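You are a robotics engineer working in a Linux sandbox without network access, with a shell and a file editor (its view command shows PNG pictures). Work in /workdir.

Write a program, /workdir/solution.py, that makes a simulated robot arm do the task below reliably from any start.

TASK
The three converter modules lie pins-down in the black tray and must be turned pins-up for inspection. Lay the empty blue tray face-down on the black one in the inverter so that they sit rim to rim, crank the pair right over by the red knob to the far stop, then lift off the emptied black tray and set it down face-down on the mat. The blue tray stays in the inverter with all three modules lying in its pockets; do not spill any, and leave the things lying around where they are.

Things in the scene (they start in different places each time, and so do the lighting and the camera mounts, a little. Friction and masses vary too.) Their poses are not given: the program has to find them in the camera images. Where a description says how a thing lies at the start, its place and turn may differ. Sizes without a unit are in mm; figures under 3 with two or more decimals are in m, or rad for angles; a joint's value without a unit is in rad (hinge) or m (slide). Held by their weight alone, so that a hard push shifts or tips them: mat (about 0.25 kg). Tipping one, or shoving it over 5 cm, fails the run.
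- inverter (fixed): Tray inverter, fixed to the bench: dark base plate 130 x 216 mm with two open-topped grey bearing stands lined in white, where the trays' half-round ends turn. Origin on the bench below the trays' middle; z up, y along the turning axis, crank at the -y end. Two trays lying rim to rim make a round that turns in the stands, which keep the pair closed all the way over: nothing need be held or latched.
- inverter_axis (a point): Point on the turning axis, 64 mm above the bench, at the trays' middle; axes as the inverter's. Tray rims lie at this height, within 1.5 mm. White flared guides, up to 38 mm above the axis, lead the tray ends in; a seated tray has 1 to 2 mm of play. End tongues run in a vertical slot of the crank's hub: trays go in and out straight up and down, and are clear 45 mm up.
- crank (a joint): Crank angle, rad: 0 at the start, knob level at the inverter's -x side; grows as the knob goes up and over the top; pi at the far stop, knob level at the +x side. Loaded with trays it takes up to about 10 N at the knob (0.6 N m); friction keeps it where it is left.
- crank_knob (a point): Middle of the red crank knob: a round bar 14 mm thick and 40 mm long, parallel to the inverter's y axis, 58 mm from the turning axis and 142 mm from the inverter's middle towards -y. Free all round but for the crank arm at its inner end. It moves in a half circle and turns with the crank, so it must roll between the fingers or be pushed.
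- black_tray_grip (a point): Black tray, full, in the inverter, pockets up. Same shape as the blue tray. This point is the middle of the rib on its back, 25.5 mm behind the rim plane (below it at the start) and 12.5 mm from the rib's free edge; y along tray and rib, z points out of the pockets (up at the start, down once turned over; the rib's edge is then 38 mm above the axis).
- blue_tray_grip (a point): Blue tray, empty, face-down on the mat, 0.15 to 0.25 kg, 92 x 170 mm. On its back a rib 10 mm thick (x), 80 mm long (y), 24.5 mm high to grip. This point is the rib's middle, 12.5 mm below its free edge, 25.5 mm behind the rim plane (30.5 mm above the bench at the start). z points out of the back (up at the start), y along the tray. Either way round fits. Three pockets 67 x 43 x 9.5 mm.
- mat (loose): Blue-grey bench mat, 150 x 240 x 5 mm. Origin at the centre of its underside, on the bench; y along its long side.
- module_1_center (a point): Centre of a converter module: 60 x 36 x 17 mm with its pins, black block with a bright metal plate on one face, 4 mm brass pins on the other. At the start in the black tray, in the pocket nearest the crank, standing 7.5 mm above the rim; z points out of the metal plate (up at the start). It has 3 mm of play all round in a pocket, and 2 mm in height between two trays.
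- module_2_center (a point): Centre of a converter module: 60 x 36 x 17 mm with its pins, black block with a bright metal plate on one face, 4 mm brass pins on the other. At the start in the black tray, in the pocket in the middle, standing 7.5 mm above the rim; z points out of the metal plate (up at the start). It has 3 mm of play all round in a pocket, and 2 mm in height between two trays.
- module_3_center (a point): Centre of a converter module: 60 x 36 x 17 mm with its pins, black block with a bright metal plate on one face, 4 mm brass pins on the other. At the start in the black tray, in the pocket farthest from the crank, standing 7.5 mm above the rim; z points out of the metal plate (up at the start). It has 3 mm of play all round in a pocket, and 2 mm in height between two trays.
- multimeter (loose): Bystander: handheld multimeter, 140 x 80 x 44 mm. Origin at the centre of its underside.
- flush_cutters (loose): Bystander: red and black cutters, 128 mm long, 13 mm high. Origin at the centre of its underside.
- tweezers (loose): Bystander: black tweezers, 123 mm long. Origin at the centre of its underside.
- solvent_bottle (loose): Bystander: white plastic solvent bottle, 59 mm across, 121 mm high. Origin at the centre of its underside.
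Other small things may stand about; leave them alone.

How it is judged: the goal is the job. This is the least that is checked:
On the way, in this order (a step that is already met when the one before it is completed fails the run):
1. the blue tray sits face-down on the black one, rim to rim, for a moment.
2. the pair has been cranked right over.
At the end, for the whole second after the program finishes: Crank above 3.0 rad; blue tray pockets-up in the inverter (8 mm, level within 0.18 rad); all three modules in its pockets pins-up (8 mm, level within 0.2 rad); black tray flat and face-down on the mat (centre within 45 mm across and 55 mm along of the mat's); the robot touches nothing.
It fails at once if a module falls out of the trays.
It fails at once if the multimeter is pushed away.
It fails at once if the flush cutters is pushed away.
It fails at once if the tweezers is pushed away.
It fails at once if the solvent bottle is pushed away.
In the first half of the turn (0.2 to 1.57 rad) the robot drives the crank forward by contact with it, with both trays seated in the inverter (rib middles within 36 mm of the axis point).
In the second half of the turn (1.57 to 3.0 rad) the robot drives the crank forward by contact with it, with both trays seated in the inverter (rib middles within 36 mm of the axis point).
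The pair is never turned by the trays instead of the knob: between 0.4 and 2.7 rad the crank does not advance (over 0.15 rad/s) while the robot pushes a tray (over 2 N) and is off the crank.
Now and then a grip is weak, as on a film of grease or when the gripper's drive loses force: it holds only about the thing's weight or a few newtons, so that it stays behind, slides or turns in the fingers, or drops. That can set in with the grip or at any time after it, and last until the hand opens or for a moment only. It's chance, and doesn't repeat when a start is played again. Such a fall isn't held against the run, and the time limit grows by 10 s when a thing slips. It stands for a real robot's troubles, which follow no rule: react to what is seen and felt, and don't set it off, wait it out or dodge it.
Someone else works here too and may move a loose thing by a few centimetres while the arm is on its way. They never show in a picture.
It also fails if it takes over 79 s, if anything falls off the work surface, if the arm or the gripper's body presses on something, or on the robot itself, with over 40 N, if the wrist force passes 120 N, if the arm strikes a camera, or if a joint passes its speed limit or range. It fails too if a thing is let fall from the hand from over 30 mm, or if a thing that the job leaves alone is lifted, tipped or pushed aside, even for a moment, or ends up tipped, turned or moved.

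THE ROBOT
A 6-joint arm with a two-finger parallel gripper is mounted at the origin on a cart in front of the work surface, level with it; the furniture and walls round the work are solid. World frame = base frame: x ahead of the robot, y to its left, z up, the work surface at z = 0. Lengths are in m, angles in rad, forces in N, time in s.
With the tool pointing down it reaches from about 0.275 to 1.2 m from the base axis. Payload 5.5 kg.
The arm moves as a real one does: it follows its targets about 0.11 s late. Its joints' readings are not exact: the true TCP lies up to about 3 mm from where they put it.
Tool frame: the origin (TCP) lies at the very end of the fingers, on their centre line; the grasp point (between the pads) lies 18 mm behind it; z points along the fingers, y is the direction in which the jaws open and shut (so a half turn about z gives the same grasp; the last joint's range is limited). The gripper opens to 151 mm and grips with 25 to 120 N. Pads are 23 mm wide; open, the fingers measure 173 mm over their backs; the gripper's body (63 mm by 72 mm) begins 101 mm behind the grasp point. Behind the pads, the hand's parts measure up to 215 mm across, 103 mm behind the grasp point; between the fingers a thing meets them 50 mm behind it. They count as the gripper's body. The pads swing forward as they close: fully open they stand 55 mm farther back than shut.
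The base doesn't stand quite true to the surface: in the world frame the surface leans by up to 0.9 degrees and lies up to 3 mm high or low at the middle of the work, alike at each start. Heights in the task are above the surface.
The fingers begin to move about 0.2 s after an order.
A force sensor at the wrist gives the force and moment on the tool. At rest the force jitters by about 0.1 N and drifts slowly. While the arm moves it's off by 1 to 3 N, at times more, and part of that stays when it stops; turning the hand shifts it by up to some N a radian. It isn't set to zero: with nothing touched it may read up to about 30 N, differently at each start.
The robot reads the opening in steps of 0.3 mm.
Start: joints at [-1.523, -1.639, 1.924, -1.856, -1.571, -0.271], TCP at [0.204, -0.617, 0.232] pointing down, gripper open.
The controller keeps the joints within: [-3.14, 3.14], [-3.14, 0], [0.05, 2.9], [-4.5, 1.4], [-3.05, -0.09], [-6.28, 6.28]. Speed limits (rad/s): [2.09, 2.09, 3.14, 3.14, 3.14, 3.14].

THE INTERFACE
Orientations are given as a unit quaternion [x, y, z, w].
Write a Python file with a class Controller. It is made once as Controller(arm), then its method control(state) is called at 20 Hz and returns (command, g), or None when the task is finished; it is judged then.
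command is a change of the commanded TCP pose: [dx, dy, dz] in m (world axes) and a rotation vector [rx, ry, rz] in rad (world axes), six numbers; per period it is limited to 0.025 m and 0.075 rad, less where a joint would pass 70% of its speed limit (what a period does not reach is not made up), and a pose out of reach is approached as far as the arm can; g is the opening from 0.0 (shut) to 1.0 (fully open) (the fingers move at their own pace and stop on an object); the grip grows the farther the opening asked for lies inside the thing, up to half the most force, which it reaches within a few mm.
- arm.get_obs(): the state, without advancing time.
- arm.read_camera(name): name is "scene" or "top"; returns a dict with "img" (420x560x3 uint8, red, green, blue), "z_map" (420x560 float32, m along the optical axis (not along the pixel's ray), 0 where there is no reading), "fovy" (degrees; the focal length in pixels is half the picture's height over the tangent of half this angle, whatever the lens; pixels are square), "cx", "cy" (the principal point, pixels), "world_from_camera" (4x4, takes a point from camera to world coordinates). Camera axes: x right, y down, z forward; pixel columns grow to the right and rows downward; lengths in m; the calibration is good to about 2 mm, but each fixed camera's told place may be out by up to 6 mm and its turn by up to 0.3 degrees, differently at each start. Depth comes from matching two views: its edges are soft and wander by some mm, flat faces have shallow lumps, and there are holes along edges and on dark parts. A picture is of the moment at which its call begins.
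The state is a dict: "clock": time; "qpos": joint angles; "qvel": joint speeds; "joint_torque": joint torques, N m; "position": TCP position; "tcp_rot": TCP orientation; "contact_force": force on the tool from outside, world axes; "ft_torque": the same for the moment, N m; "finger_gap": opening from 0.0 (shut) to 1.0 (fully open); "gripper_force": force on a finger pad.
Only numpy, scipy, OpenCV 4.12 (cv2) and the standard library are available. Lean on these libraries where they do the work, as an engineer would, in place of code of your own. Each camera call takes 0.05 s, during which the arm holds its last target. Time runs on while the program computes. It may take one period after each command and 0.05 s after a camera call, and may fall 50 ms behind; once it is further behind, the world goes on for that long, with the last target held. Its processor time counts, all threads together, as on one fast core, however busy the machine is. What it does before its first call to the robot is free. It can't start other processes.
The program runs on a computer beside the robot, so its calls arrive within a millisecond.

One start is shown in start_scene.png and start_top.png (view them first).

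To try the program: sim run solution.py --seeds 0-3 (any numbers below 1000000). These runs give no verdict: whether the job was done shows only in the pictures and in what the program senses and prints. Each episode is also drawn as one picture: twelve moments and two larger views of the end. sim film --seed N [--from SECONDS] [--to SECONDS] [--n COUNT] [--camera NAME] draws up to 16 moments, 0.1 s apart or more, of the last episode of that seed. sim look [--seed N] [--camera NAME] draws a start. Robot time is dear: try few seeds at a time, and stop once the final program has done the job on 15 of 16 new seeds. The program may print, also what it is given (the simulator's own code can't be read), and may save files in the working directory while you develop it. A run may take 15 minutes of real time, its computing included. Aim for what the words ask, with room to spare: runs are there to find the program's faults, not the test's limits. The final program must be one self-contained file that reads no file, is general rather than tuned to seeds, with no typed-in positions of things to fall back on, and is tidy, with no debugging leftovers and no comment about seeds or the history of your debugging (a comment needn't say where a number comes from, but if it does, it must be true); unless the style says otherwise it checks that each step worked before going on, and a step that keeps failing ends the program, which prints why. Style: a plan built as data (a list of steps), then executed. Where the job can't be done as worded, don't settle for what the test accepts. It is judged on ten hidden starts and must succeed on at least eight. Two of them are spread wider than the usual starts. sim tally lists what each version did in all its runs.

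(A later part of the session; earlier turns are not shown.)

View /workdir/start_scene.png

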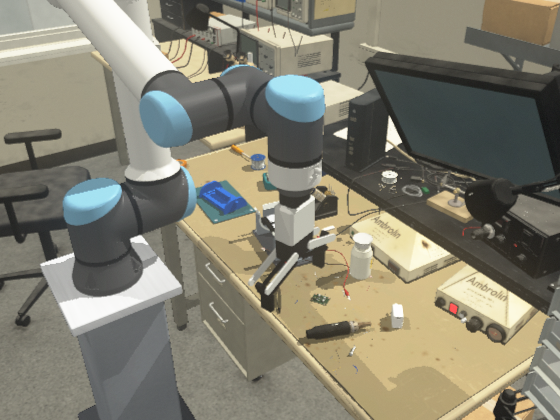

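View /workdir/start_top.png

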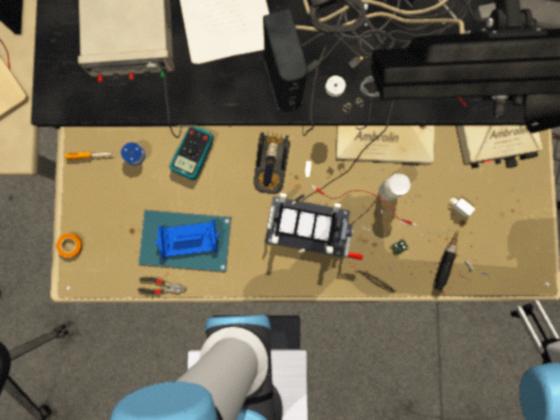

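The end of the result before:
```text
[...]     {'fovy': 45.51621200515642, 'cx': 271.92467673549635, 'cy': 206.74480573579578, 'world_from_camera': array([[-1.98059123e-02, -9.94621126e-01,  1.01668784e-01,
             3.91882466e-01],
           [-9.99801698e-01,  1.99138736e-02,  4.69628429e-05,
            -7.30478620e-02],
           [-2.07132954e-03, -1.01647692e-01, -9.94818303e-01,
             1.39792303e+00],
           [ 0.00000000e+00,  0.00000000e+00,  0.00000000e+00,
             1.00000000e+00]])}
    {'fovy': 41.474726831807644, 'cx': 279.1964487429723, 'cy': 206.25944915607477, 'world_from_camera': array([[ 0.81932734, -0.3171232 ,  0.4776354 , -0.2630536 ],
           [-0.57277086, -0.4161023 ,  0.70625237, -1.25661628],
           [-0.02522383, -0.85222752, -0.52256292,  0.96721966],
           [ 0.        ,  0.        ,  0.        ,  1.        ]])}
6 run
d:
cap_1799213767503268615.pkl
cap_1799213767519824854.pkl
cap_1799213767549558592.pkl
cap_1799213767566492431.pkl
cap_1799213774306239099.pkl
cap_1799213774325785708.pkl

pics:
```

```bash
cd /workdir; cd d; mv cap_1799213767519824854.pkl c0.pkl; mv cap_1799213767549558592.pkl c1.pkl; mv cap_1799213767503268615.pkl c2.pkl; mv cap_1799213767566492431.pkl c3.pkl; mv cap_1799213774306239099.pkl c4.pkl; mv cap_1799213774325785708.pkl c5.pkl; cd ..
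cat > v.py <<'E'
import pickle,numpy as np,cv2
T=[];S=[]
for i in range(6):
    d=pickle.load(open(f'd/c{i}.pkl','rb'))
    T.append(cv2.resize(d['top'][0]['img'][110:330,60:480],None,fx=2,fy=2,interpolation=cv2.INTER_CUBIC))
    S.append(d['scene'][0]['img'])
cv2.imwrite('a.png',np.vstack([np.hstack(T[i:i+2]) for i in (0,2,4)])[...,::-1])
cv2.imwrite('b.png',np.vstack([np.hstack(S[i:i+3]) for i in (0,3)])[...,::-1])
E
python3 v.py; ls pics; sim look --seed 0 --camera foo
```

View /workdir/a.png

View /workdir/b.png

```text
refused: cameras: scene, top
```

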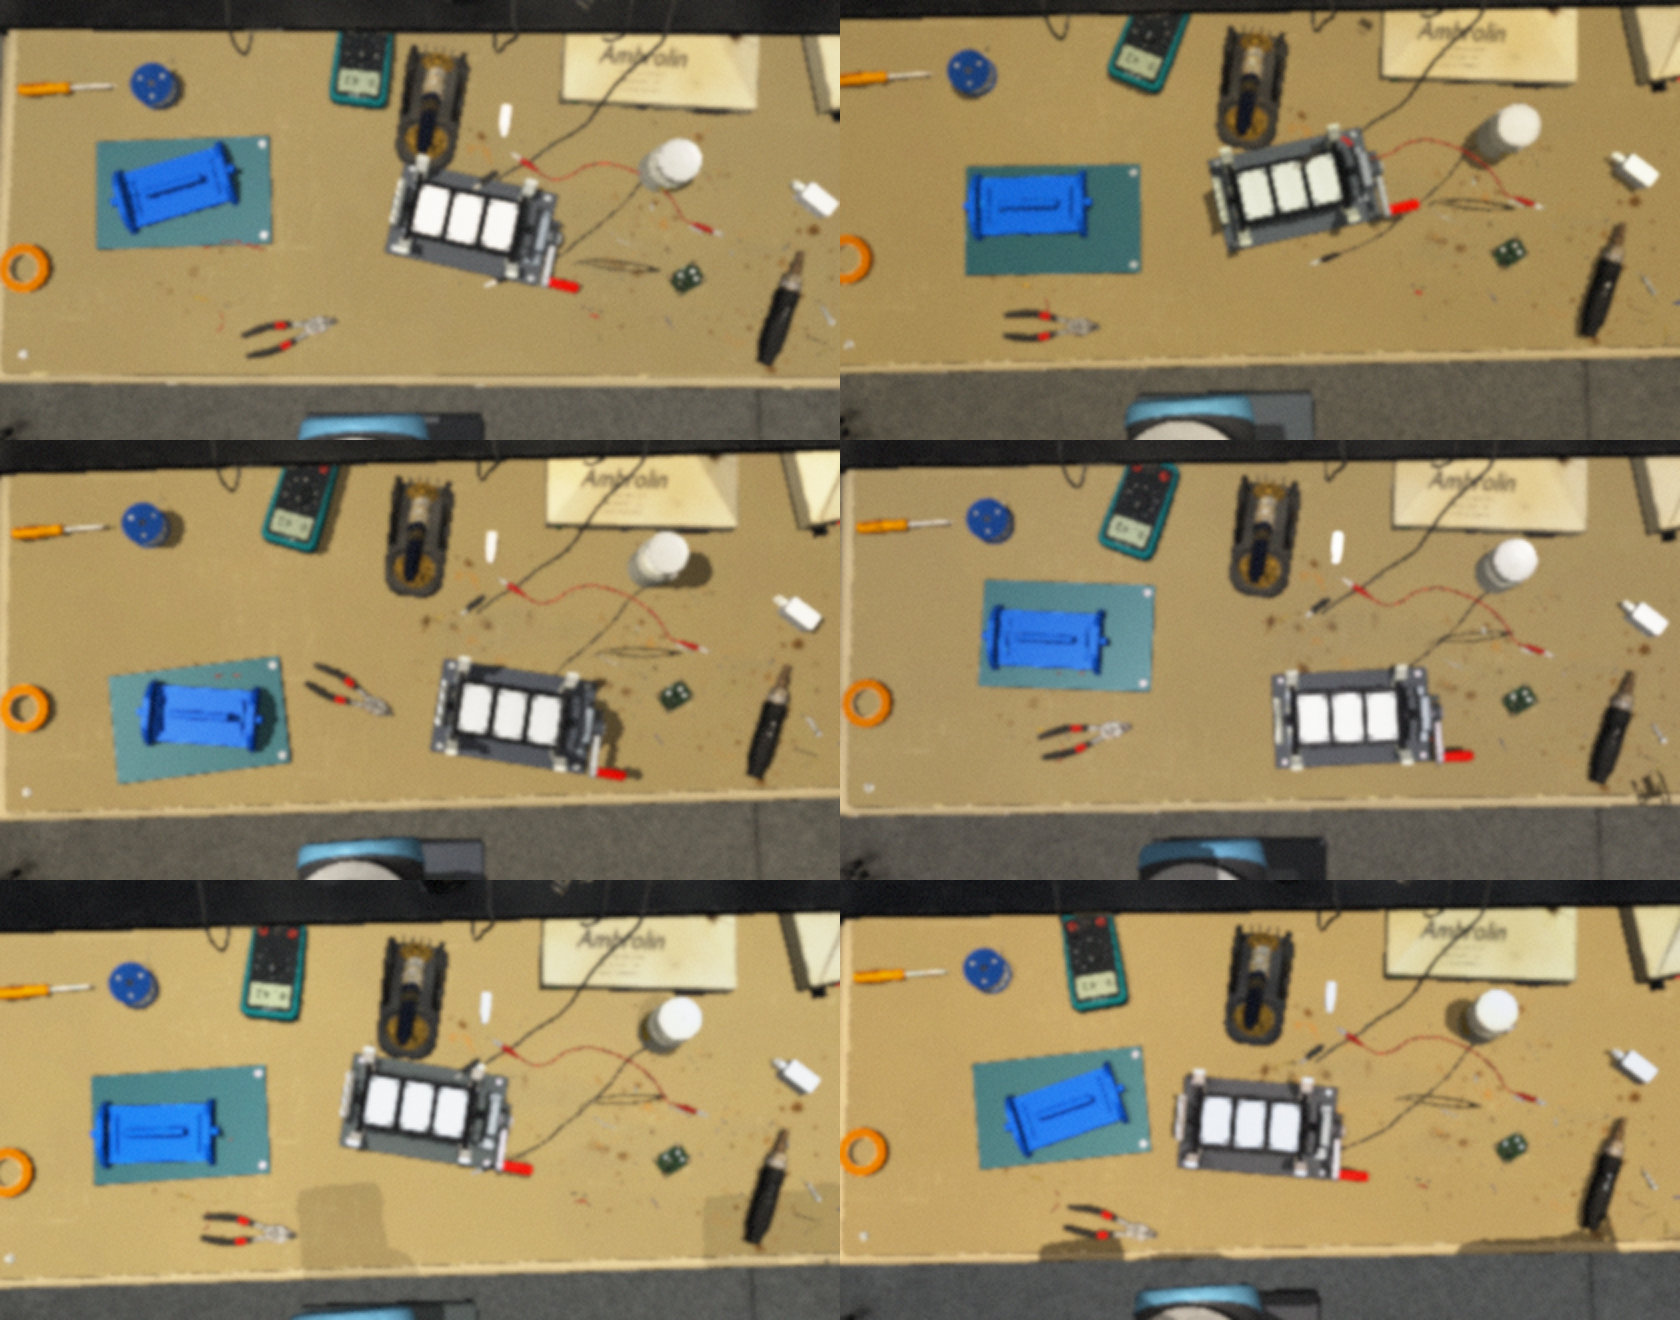

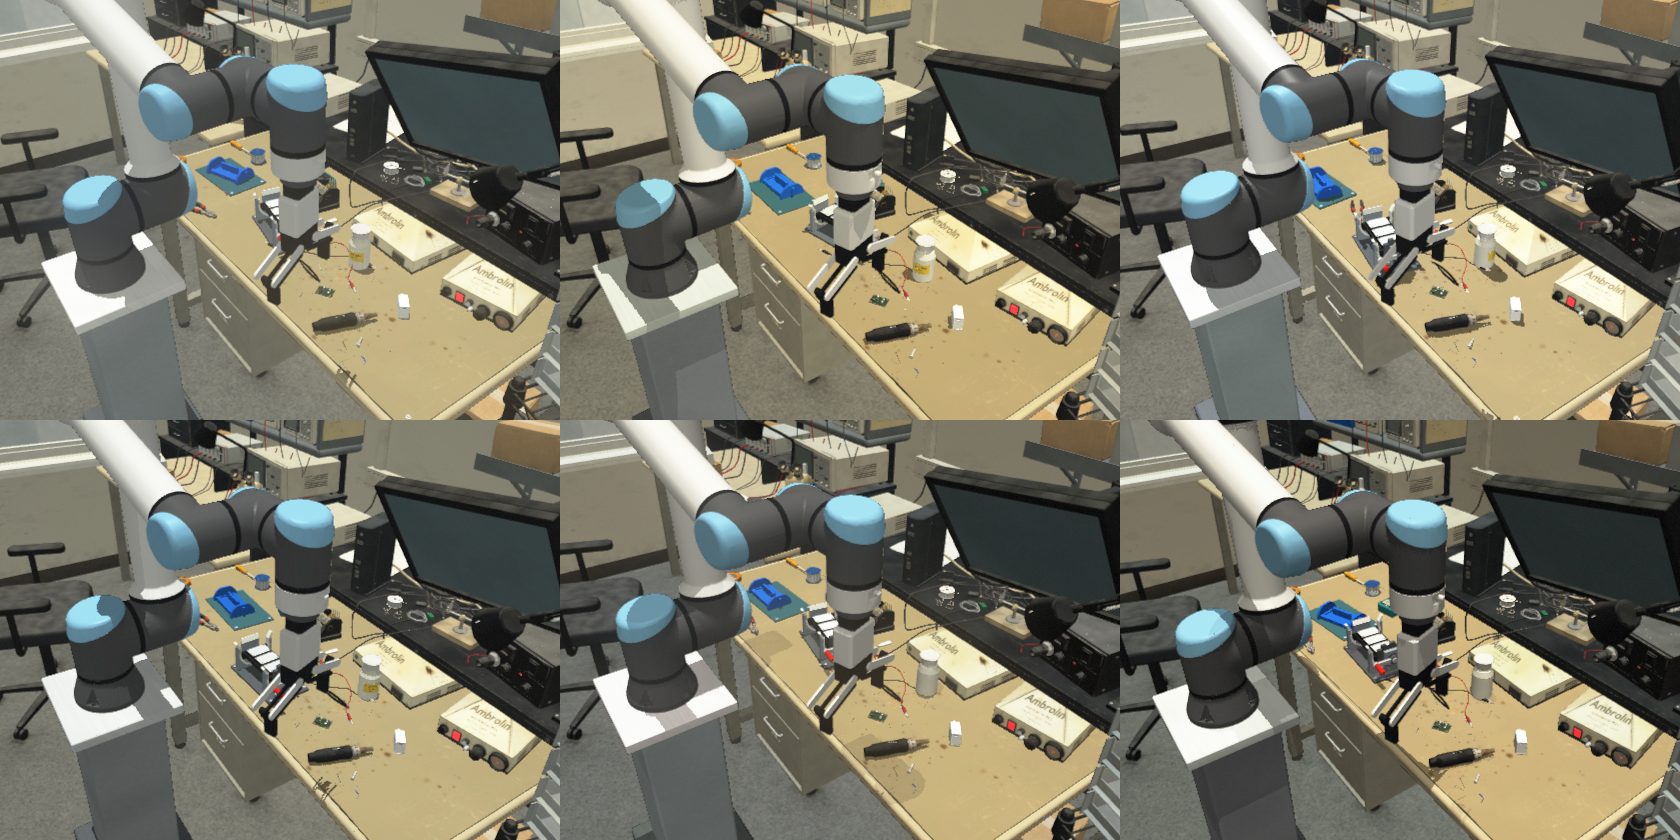

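```bash
cd /workdir; cat > v2.py <<'E'
import pickle,numpy as np,cv2
def cloud(c):
    z=c['z_map'];h,w=z.shape;f=h/2/np.tan(np.radians(c['fovy'])/2)
    u,v=np.meshgrid(np.arange(w),np.arange(h))
    P=np.stack([(u-c['cx'])/f*z,(v-c['cy'])/f*z,z],-1)
    T=c['world_from_camera'];return P@T[:3,:3].T+T[:3,3]
if __name__=='__main__':
  rows=[]
  for i,(y0,x0) in ((3,(190,115)),(0,(160,90))):
    d=pickle.load(open(f'd/c{i}.pkl','rb'))
    c=d['top'][0];P=cloud(c)
    sl=np.s_[y0-20:y0+95,x0:x0+280]
    h=cv2.applyColorMap(np.clip((P[...,2]+.01)/.12*255,0,255).astype(np.uint8),cv2.COLORMAP_TURBO);h[c['z_map']==0]=0
    rows+=[cv2.resize(np.mean([k['img'] for k in d['top']],0).astype(np.uint8)[sl][...,::-1],None,fx=6,fy=6,interpolation=cv2.INTER_CUBIC),cv2.resize(h[sl],None,fx=6,fy=6,interpolation=cv2.INTER_NEAREST)]
    a,b=d['top'][0],d['top'][1]
    m=(a['z_map']>0)&(b['z_map']>0)
    print(np.median(abs(a['z_map']-b['z_map'])[m]),np.std(a['img'].astype(float)-b['img']))
  cv2.imwrite('a.png',np.vstack(rows[:2]));cv2.imwrite('b.png',np.vstack(rows[2:]))
E
python3 v2.py
```

View /workdir/a.png

View /workdir/b.png

```text
0.0032051802 2.925941990665245
0.0031814575 2.884337854218676
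```

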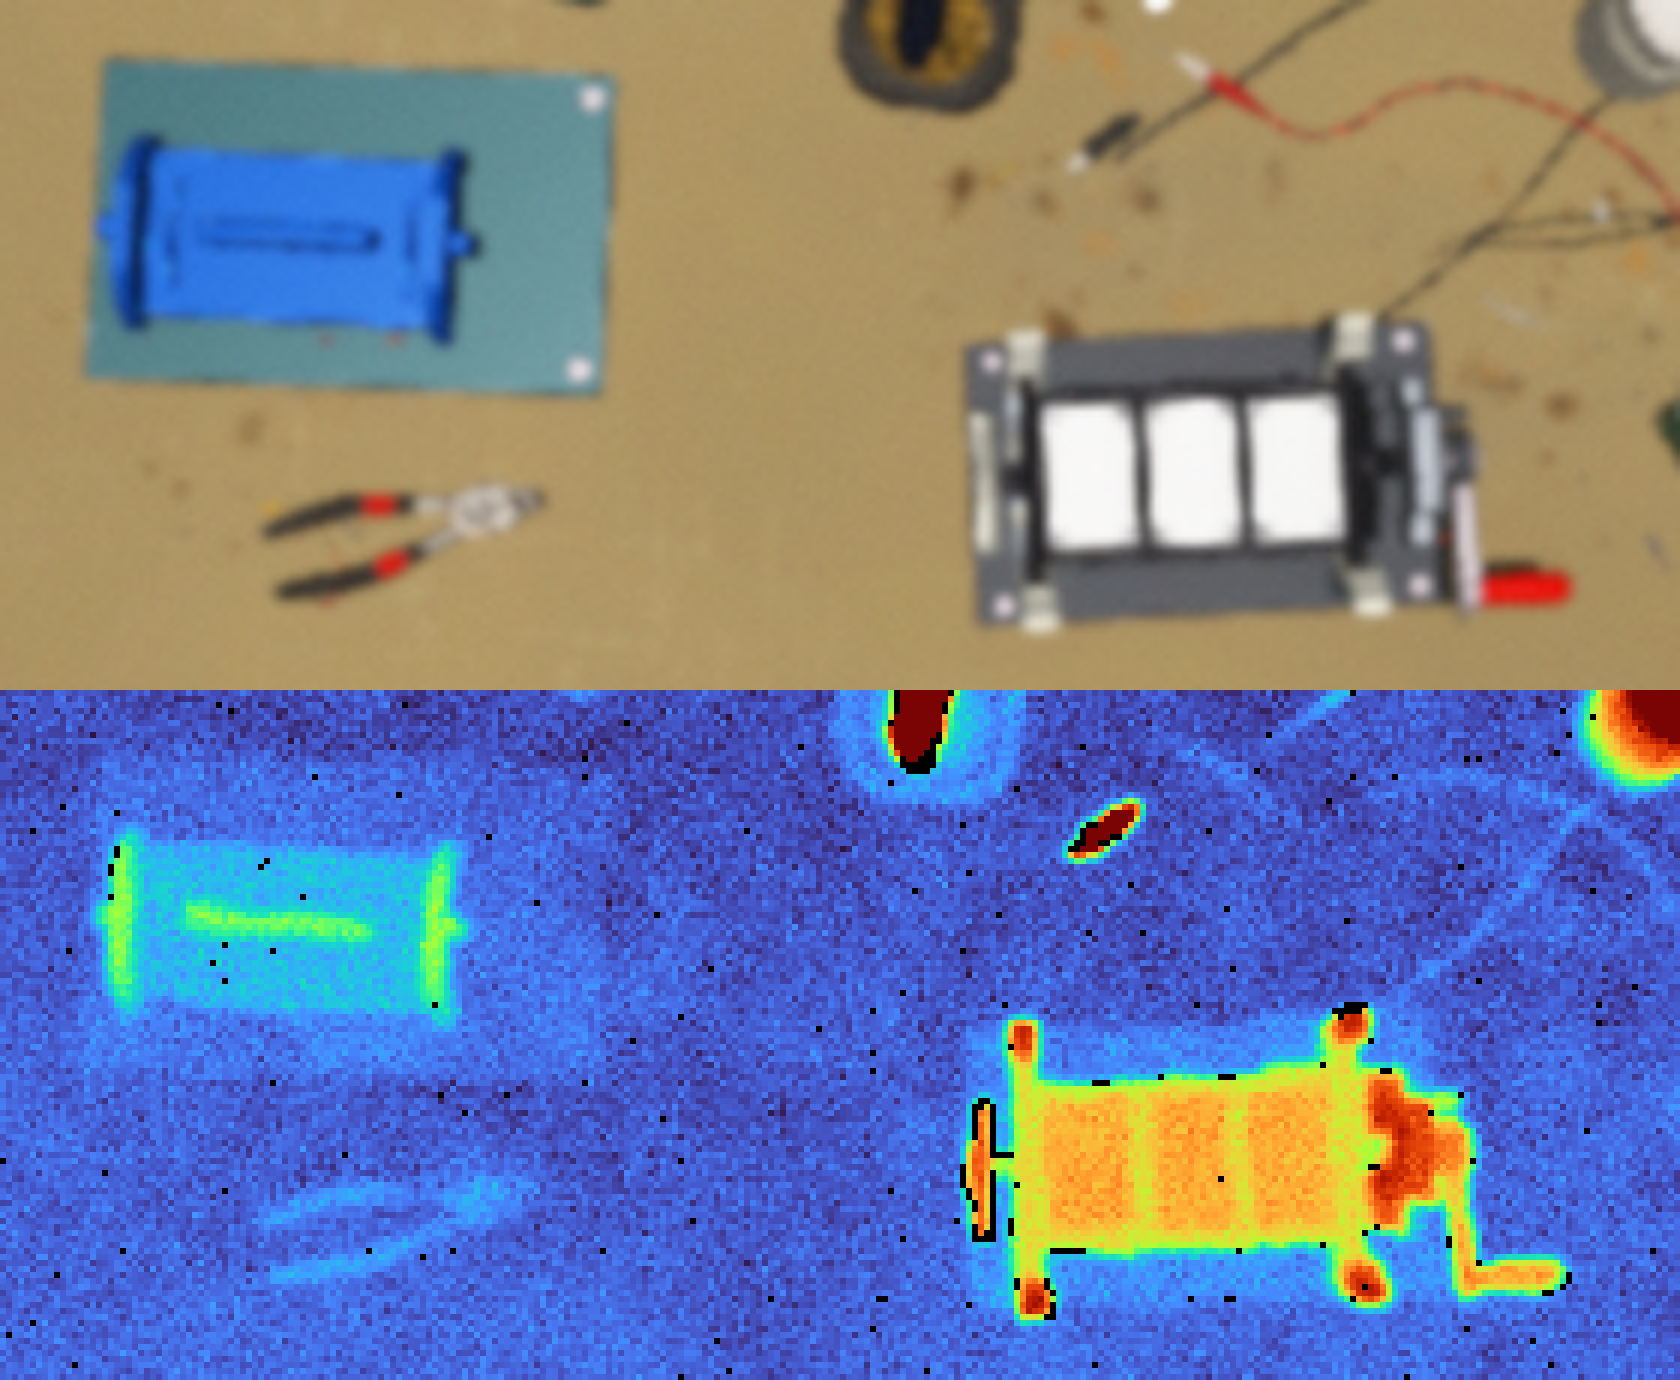

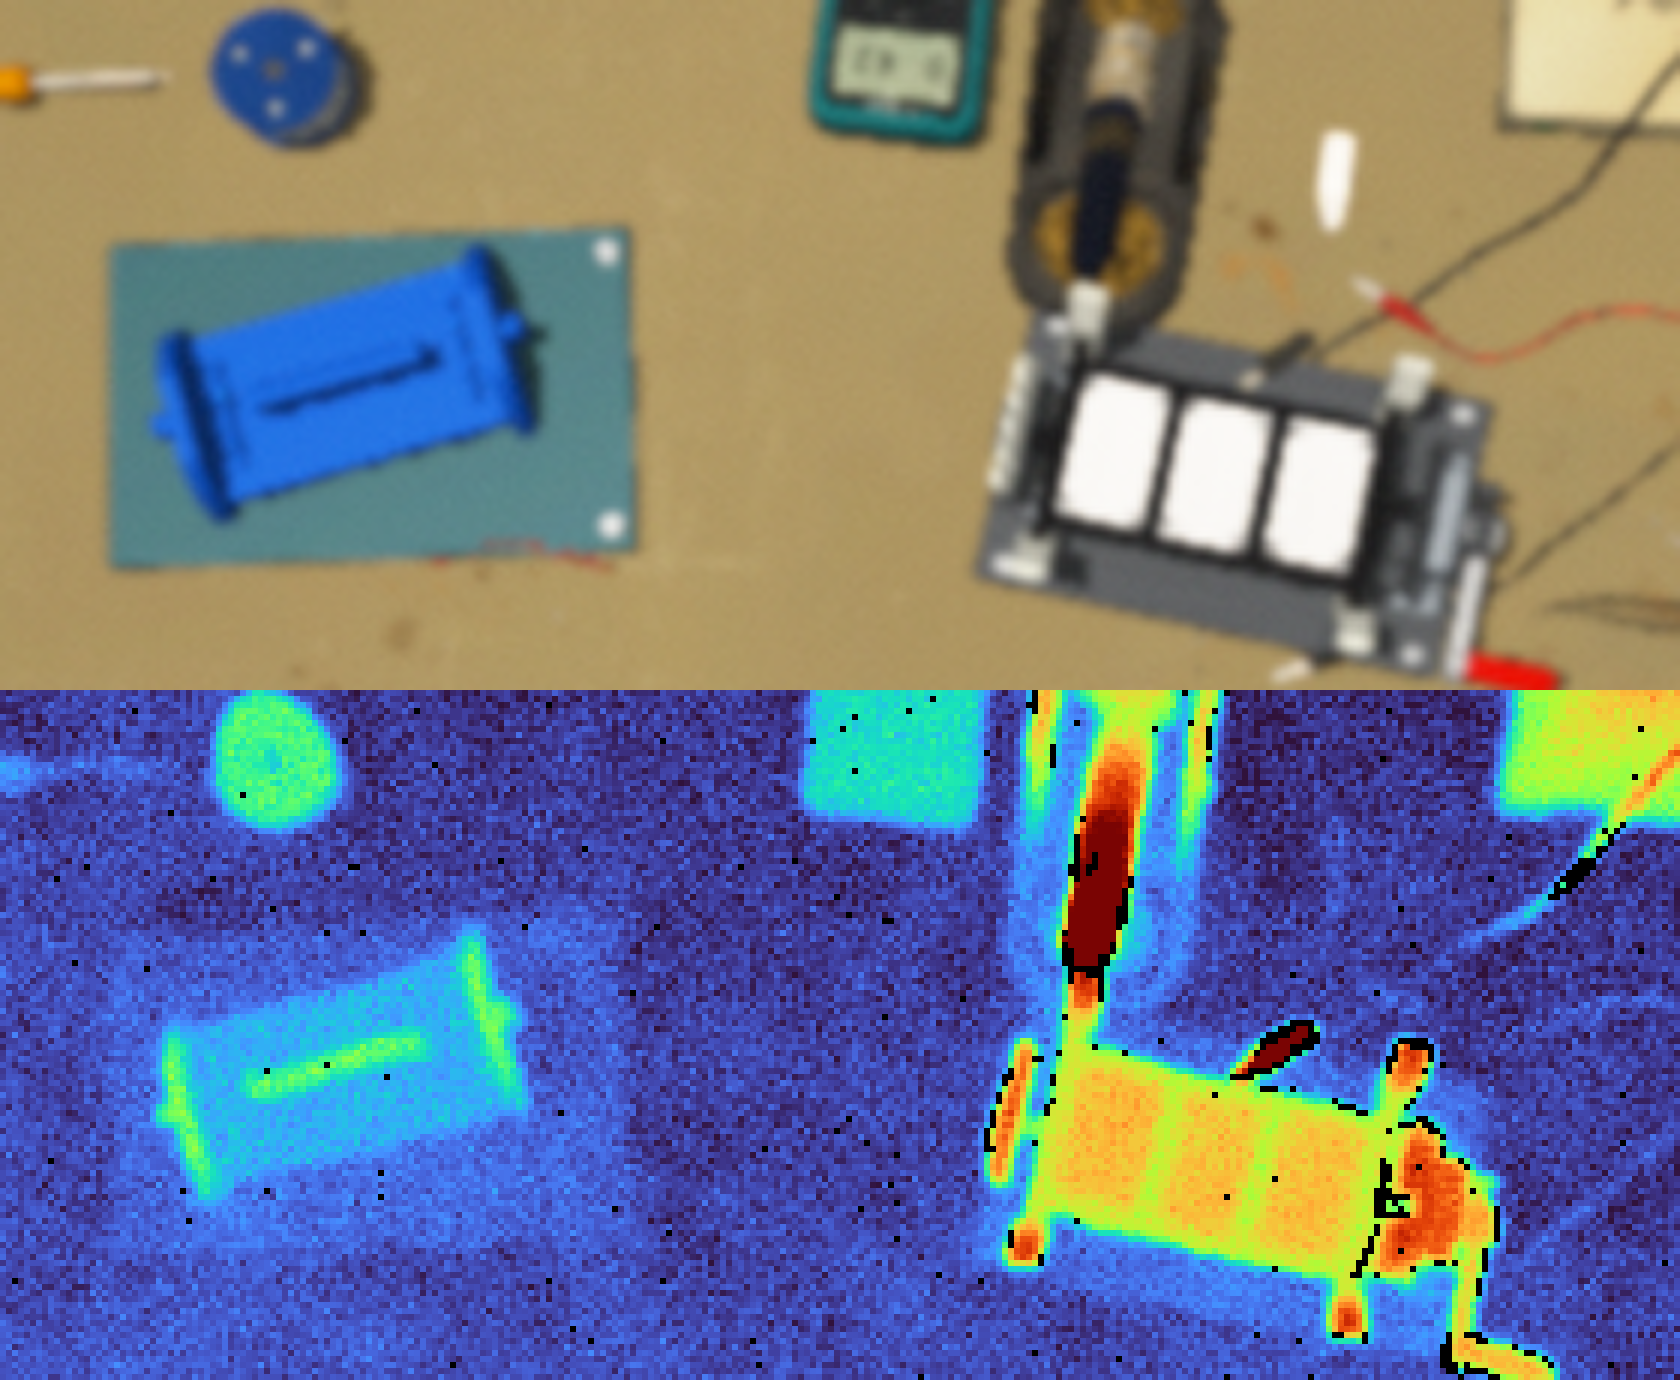

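```bash
cd /workdir; cat > v3.py <<'E'
import pickle,numpy as np,cv2
from v2 import cloud
from scipy import ndimage as ni
def load(i):
    d=pickle.load(open(f'd/c{i}.pkl','rb'));c=dict(d['top'][0])
    c['img']=np.mean([k['img'] for k in d['top']],0).astype(np.float32)
    Z=np.array([k['z_map'] for k in d['top']]);c['z_map']=Z.sum(0)/np.maximum((Z>0).sum(0),1)
    return c
def plane(P):
    m=(P[...,0]>.28)&(P[...,0]<.68)&(abs(P[...,1])<.55)&(abs(P[...,2])<.025)
    p=P[m];k=np.ones(len(p),bool)
    for t in (.01,.006,.004,.004,.004):
        A=np.c_[p[:,:2],np.ones(len(p))];co=np.linalg.lstsq(A[k],p[k,2],rcond=None)[0];k=abs(A@co-p[:,2])<t
    return co
def proj(c,P):
    T=c['world_from_camera'];q=(P-T[:3,3])@T[:3,:3];f=210/np.tan(np.radians(c['fovy'])/2)
    return q[...,0]/q[...,2]*f+c['cx'],q[...,1]/q[...,2]*f+c['cy']
def back(c,co,u,v,h):
    T=c['world_from_camera'];f=210/np.tan(np.radians(c['fovy'])/2)
    d=T[:3,:3]@[(u-c['cx'])/f,(v-c['cy'])/f,1];o=T[:3,3];n=np.array([-co[0],-co[1],1])
    return o+d*(co[2]+h-n@o)/(n@d)
def rect(c,co,im,xy,yaw,h,W=.18,H=.09,res=.0005):
    ly,lx=np.meshgrid(np.arange(W,-W,-res),np.arange(H,-H,-res))
    X=xy[0]+lx*np.cos(yaw)-ly*np.sin(yaw);Y=xy[1]+lx*np.sin(yaw)+ly*np.cos(yaw)
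    u,v=proj(c,np.stack([X,Y,co[0]*X+co[1]*Y+co[2]+h],-1))
    return cv2.remap(im.astype(np.float32),u.astype(np.float32),v.astype(np.float32),cv2.INTER_CUBIC)
def grid(o,W=.18,H=.09,res=.0005):
    o=np.clip(o,0,255).astype(np.uint8).copy()
    for y in np.arange(-.16,.161,.02):
        for x in np.arange(-.08,.081,.02): cv2.circle(o,(int(round((W-y)/res)),int(round((H-x)/res))),1,(0,255,0) if abs(x)>1e-6 and abs(y)>1e-6 else (255,0,255),-1)
    return o
if __name__=='__main__':
  O=[];HH=[];B=[];BH=[]
  for i in range(6):
    c=load(i);P=cloud(c);co=plane(P);h=P[...,2]-P[...,0]*co[0]-P[...,1]*co[1]-co[2]
    im=c['img'];m=(im.min(2)>190)&(abs(h-.0715)<.008)&(P[...,0]<.6)&(abs(P[...,1]+.1)<.2)
    l,n=ni.label(m);cs=[]
    for k in range(1,n+1):
        if (l==k).sum()>150: v,u=ni.center_of_mass(l==k);cs.append(back(c,co,u,v,.0715));hm=np.median(h[l==k])
    r=(im[...,0]>170)&(im[...,1]<70)&(h>.04)&(P[...,0]<.6)&(P[...,0]>.2);v,u=ni.center_of_mass(r);kn=back(c,co,u,v,.064)
    ce=np.mean(cs,0);d=kn-ce;yaw=np.arctan2(d[1],d[0])-np.arctan2(-142,-58)
    print(i,co.round(4),ce.round(4),round(yaw,3),np.hypot(*d[:2]),hm,len(cs),np.median(h[r]))
    O.append(grid(rect(c,co,im,ce,yaw,.100)));HH.append(rect(c,co,np.where(c['z_map']>0,h,0),ce,yaw,.08))
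    b=(im[...,2]>im[...,1]*1.5)&(im[...,2]>80)&(P[...,0]<.6)&(P[...,0]>.25)&(h<.06)
    l,n=ni.label(b);k=np.argmax(np.bincount(l.ravel())[1:])+1;vv,uu=np.nonzero(l==k)
    pts=np.array([back(c,co,u,v,.02) for u,v in zip(uu,vv)])[:,:2];w,V=np.linalg.eigh(np.cov(pts.T));ax=V[:,1]*np.sign(V[1,1]);by=np.arctan2(-ax[0],ax[1])
    print('   blue',pts.mean(0),by)
    B.append(grid(rect(c,co,im,pts.mean(0),by,.0185)));BH.append(rect(c,co,h,pts.mean(0),by,.03))
    t=(h>.11)&(P[...,0]<.72)&(P[...,0]>.3)&(abs(P[...,1])<.5)&(c['z_map']>0);l,n=ni.label(t)
    for k in range(1,n+1):
        if (l==k).sum()>10: print('   tall',P[l==k].min(0).round(3),P[l==k].max(0).round(3))
  cm=lambda h:grid(cv2.applyColorMap(np.clip(h/.11*255,0,255).astype(np.uint8),cv2.COLORMAP_TURBO)[...,::-1])
  cv2.imwrite('a.png',np.vstack([np.hstack(O[i:i+2]) for i in (0,2,4)]+[np.hstack([cm(np.median(HH,0)),grid(np.mean(O,0))])])[...,::-1])
  cv2.imwrite('b.png',np.vstack([np.hstack(B[i:i+2]) for i in (0,2,4)]+[np.hstack([cm(2*np.median(BH,0)),grid(np.mean(B,0))])])[...,::-1])
  bh=np.median(BH,0);print((bh[180,::10]*1000).round());print((bh[::8,360]*1000).round());print((bh[::8,360-150]*1000).round())
E
python3 v3.py
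```

View /workdir/a.png

View /workdir/b.png

```text
0 [-0.0118  0.0046  0.0046] [ 0.508  -0.1096  0.0696] -0.204 0.1571708054703107 0.06961265923037196 3 0.06548724488931468
   blue [0.54989498 0.28543204] 0.2518746659705586
   tall [ 0.676 -0.5    0.411] [ 0.72  -0.257  0.598]
   tall [ 0.584 -0.07   0.107] [ 0.655 -0.045  0.166]
   tall [ 0.553 -0.405  0.106] [ 0.607 -0.357  0.119]
   tall [ 0.545 -0.148  0.109] [ 0.562 -0.124  0.153]
1 [-0.0143  0.0075  0.0024] [ 0.5146 -0.107   0.0657] 0.204 0.15431612780121828 0.07018311935259781 3 0.06450225308822471
   blue [0.50018935 0.2458346 ] 0.009218205713231368
   tall [ 0.669 -0.5    0.385] [ 0.72  -0.251  0.594]
   tall [ 0.709 -0.35   0.1  ] [ 0.719 -0.336  0.121]
   tall [ 0.695 -0.328  0.1  ] [ 0.706 -0.315  0.109]
   tall [ 0.578 -0.062  0.103] [ 0.649 -0.038  0.163]
   tall [ 0.56  -0.421  0.101] [ 0.609 -0.374  0.114]
   tall [ 0.536 -0.142  0.105] [ 0.557 -0.113  0.149]
2 [-0.0111  0.0059  0.0113] [ 0.4128 -0.1782  0.0772] -0.173 0.15572949520170096 0.06869668158073881 3 0.06401707924976313
   blue [0.42380969 0.2404246 ] -0.09205014359980176
   tall [ 0.675 -0.5    0.431] [ 0.72  -0.256  0.603]
   tall [ 0.711 -0.346  0.112] [ 0.72  -0.332  0.127]
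   tall [ 0.584 -0.069  0.114] [ 0.654 -0.047  0.173]
   tall [ 0.591 -0.41   0.112] [ 0.636 -0.361  0.125]
   tall [ 0.545 -0.144  0.115] [ 0.564 -0.12   0.154]
3 [-0.0131  0.0002  0.0086] [ 0.4077 -0.1771  0.0748] 0.045 0.15461032357687438 0.06920935587987033 3 0.0673664722955987
   blue [0.51985145 0.23295351] -0.06428794255519578
   tall [ 0.674 -0.5    0.396] [ 0.72  -0.259  0.603]
   tall [ 0.578 -0.078  0.11 ] [ 0.65  -0.051  0.168]
   tall [ 0.585 -0.416  0.111] [ 0.632 -0.368  0.123]
   tall [ 0.542 -0.151  0.112] [ 0.561 -0.132  0.154]
4 [-0.0141  0.0044 -0.0007] [ 0.5006 -0.0663  0.0635] -0.185 0.15516465765798984 0.07006956834944841 3 0.06576636445842754
   blue [0.47926991 0.28670613] -0.0019405058853781232
   tall [ 0.666 -0.5    0.376] [ 0.72  -0.256  0.592]
   tall [ 0.695 -0.341  0.099] [ 0.708 -0.33   0.109]
   tall [ 0.575 -0.067  0.1  ] [ 0.644 -0.046  0.159]
   tall [ 0.578 -0.43   0.099] [ 0.624 -0.382  0.113]
   tall [ 0.535 -0.146  0.104] [ 0.554 -0.122  0.143]
5 [-0.0131  0.0039  0.0042] [ 0.4621 -0.052   0.0694] -0.092 0.1533259597879916 0.06746925453591193 3 0.06724220030146696
   blue [0.48928087 0.20379545] 0.31045887504522024
   tall [ 0.672 -0.5    0.394] [ 0.72  -0.258  0.596]
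   tall [ 0.579 -0.07   0.106] [ 0.645 -0.046  0.163]
   tall [ 0.578 -0.401  0.105] [ 0.625 -0.351  0.116]
   tall [ 0.541 -0.147  0.108] [ 0.559 -0.125  0.147]
[ 1.  1. -0.  0.  2.  0.  0.  0.  1.  1.  1. -0.  2.  2.  2.  1.  3.  2.
  7. 20. 39. 45. 44. 31. 19. 19. 20. 20. 30. 39. 40. 41. 42. 41. 39. 39.
 40. 37. 41. 38. 39. 40. 40. 40. 35. 22. 19. 19. 20. 26. 44. 43. 33. 24.
  9.  6.  6.  5.  4.  4.  4.  4.  2.  1.  1.  0. -1. -2. -2.  0.  1. -1.]
[-1. -1. -0.  2.  3.  4.  4.  6.  3.  4.  5.  4.  5. 11. 17. 20. 19. 18.
 20. 18. 22. 33. 40. 36. 22. 19. 18. 19. 19. 17. 17. 17. 11.  6.  5.  3.
  4.  6.  6.  5.  1.  3.  0.  2. -0.]
[ 1.  2.  1.  4.  5.  3.  4.  5.  3.  4.  3.  4. 12. 19. 27. 35. 39. 40.
 42. 41. 42. 44. 47. 44. 40. 37. 38. 36. 33. 28. 18. 13.  9.  6.  7.  6.
  5.  5.  5.  2.  2.  2.  1.  1.  2.]
```

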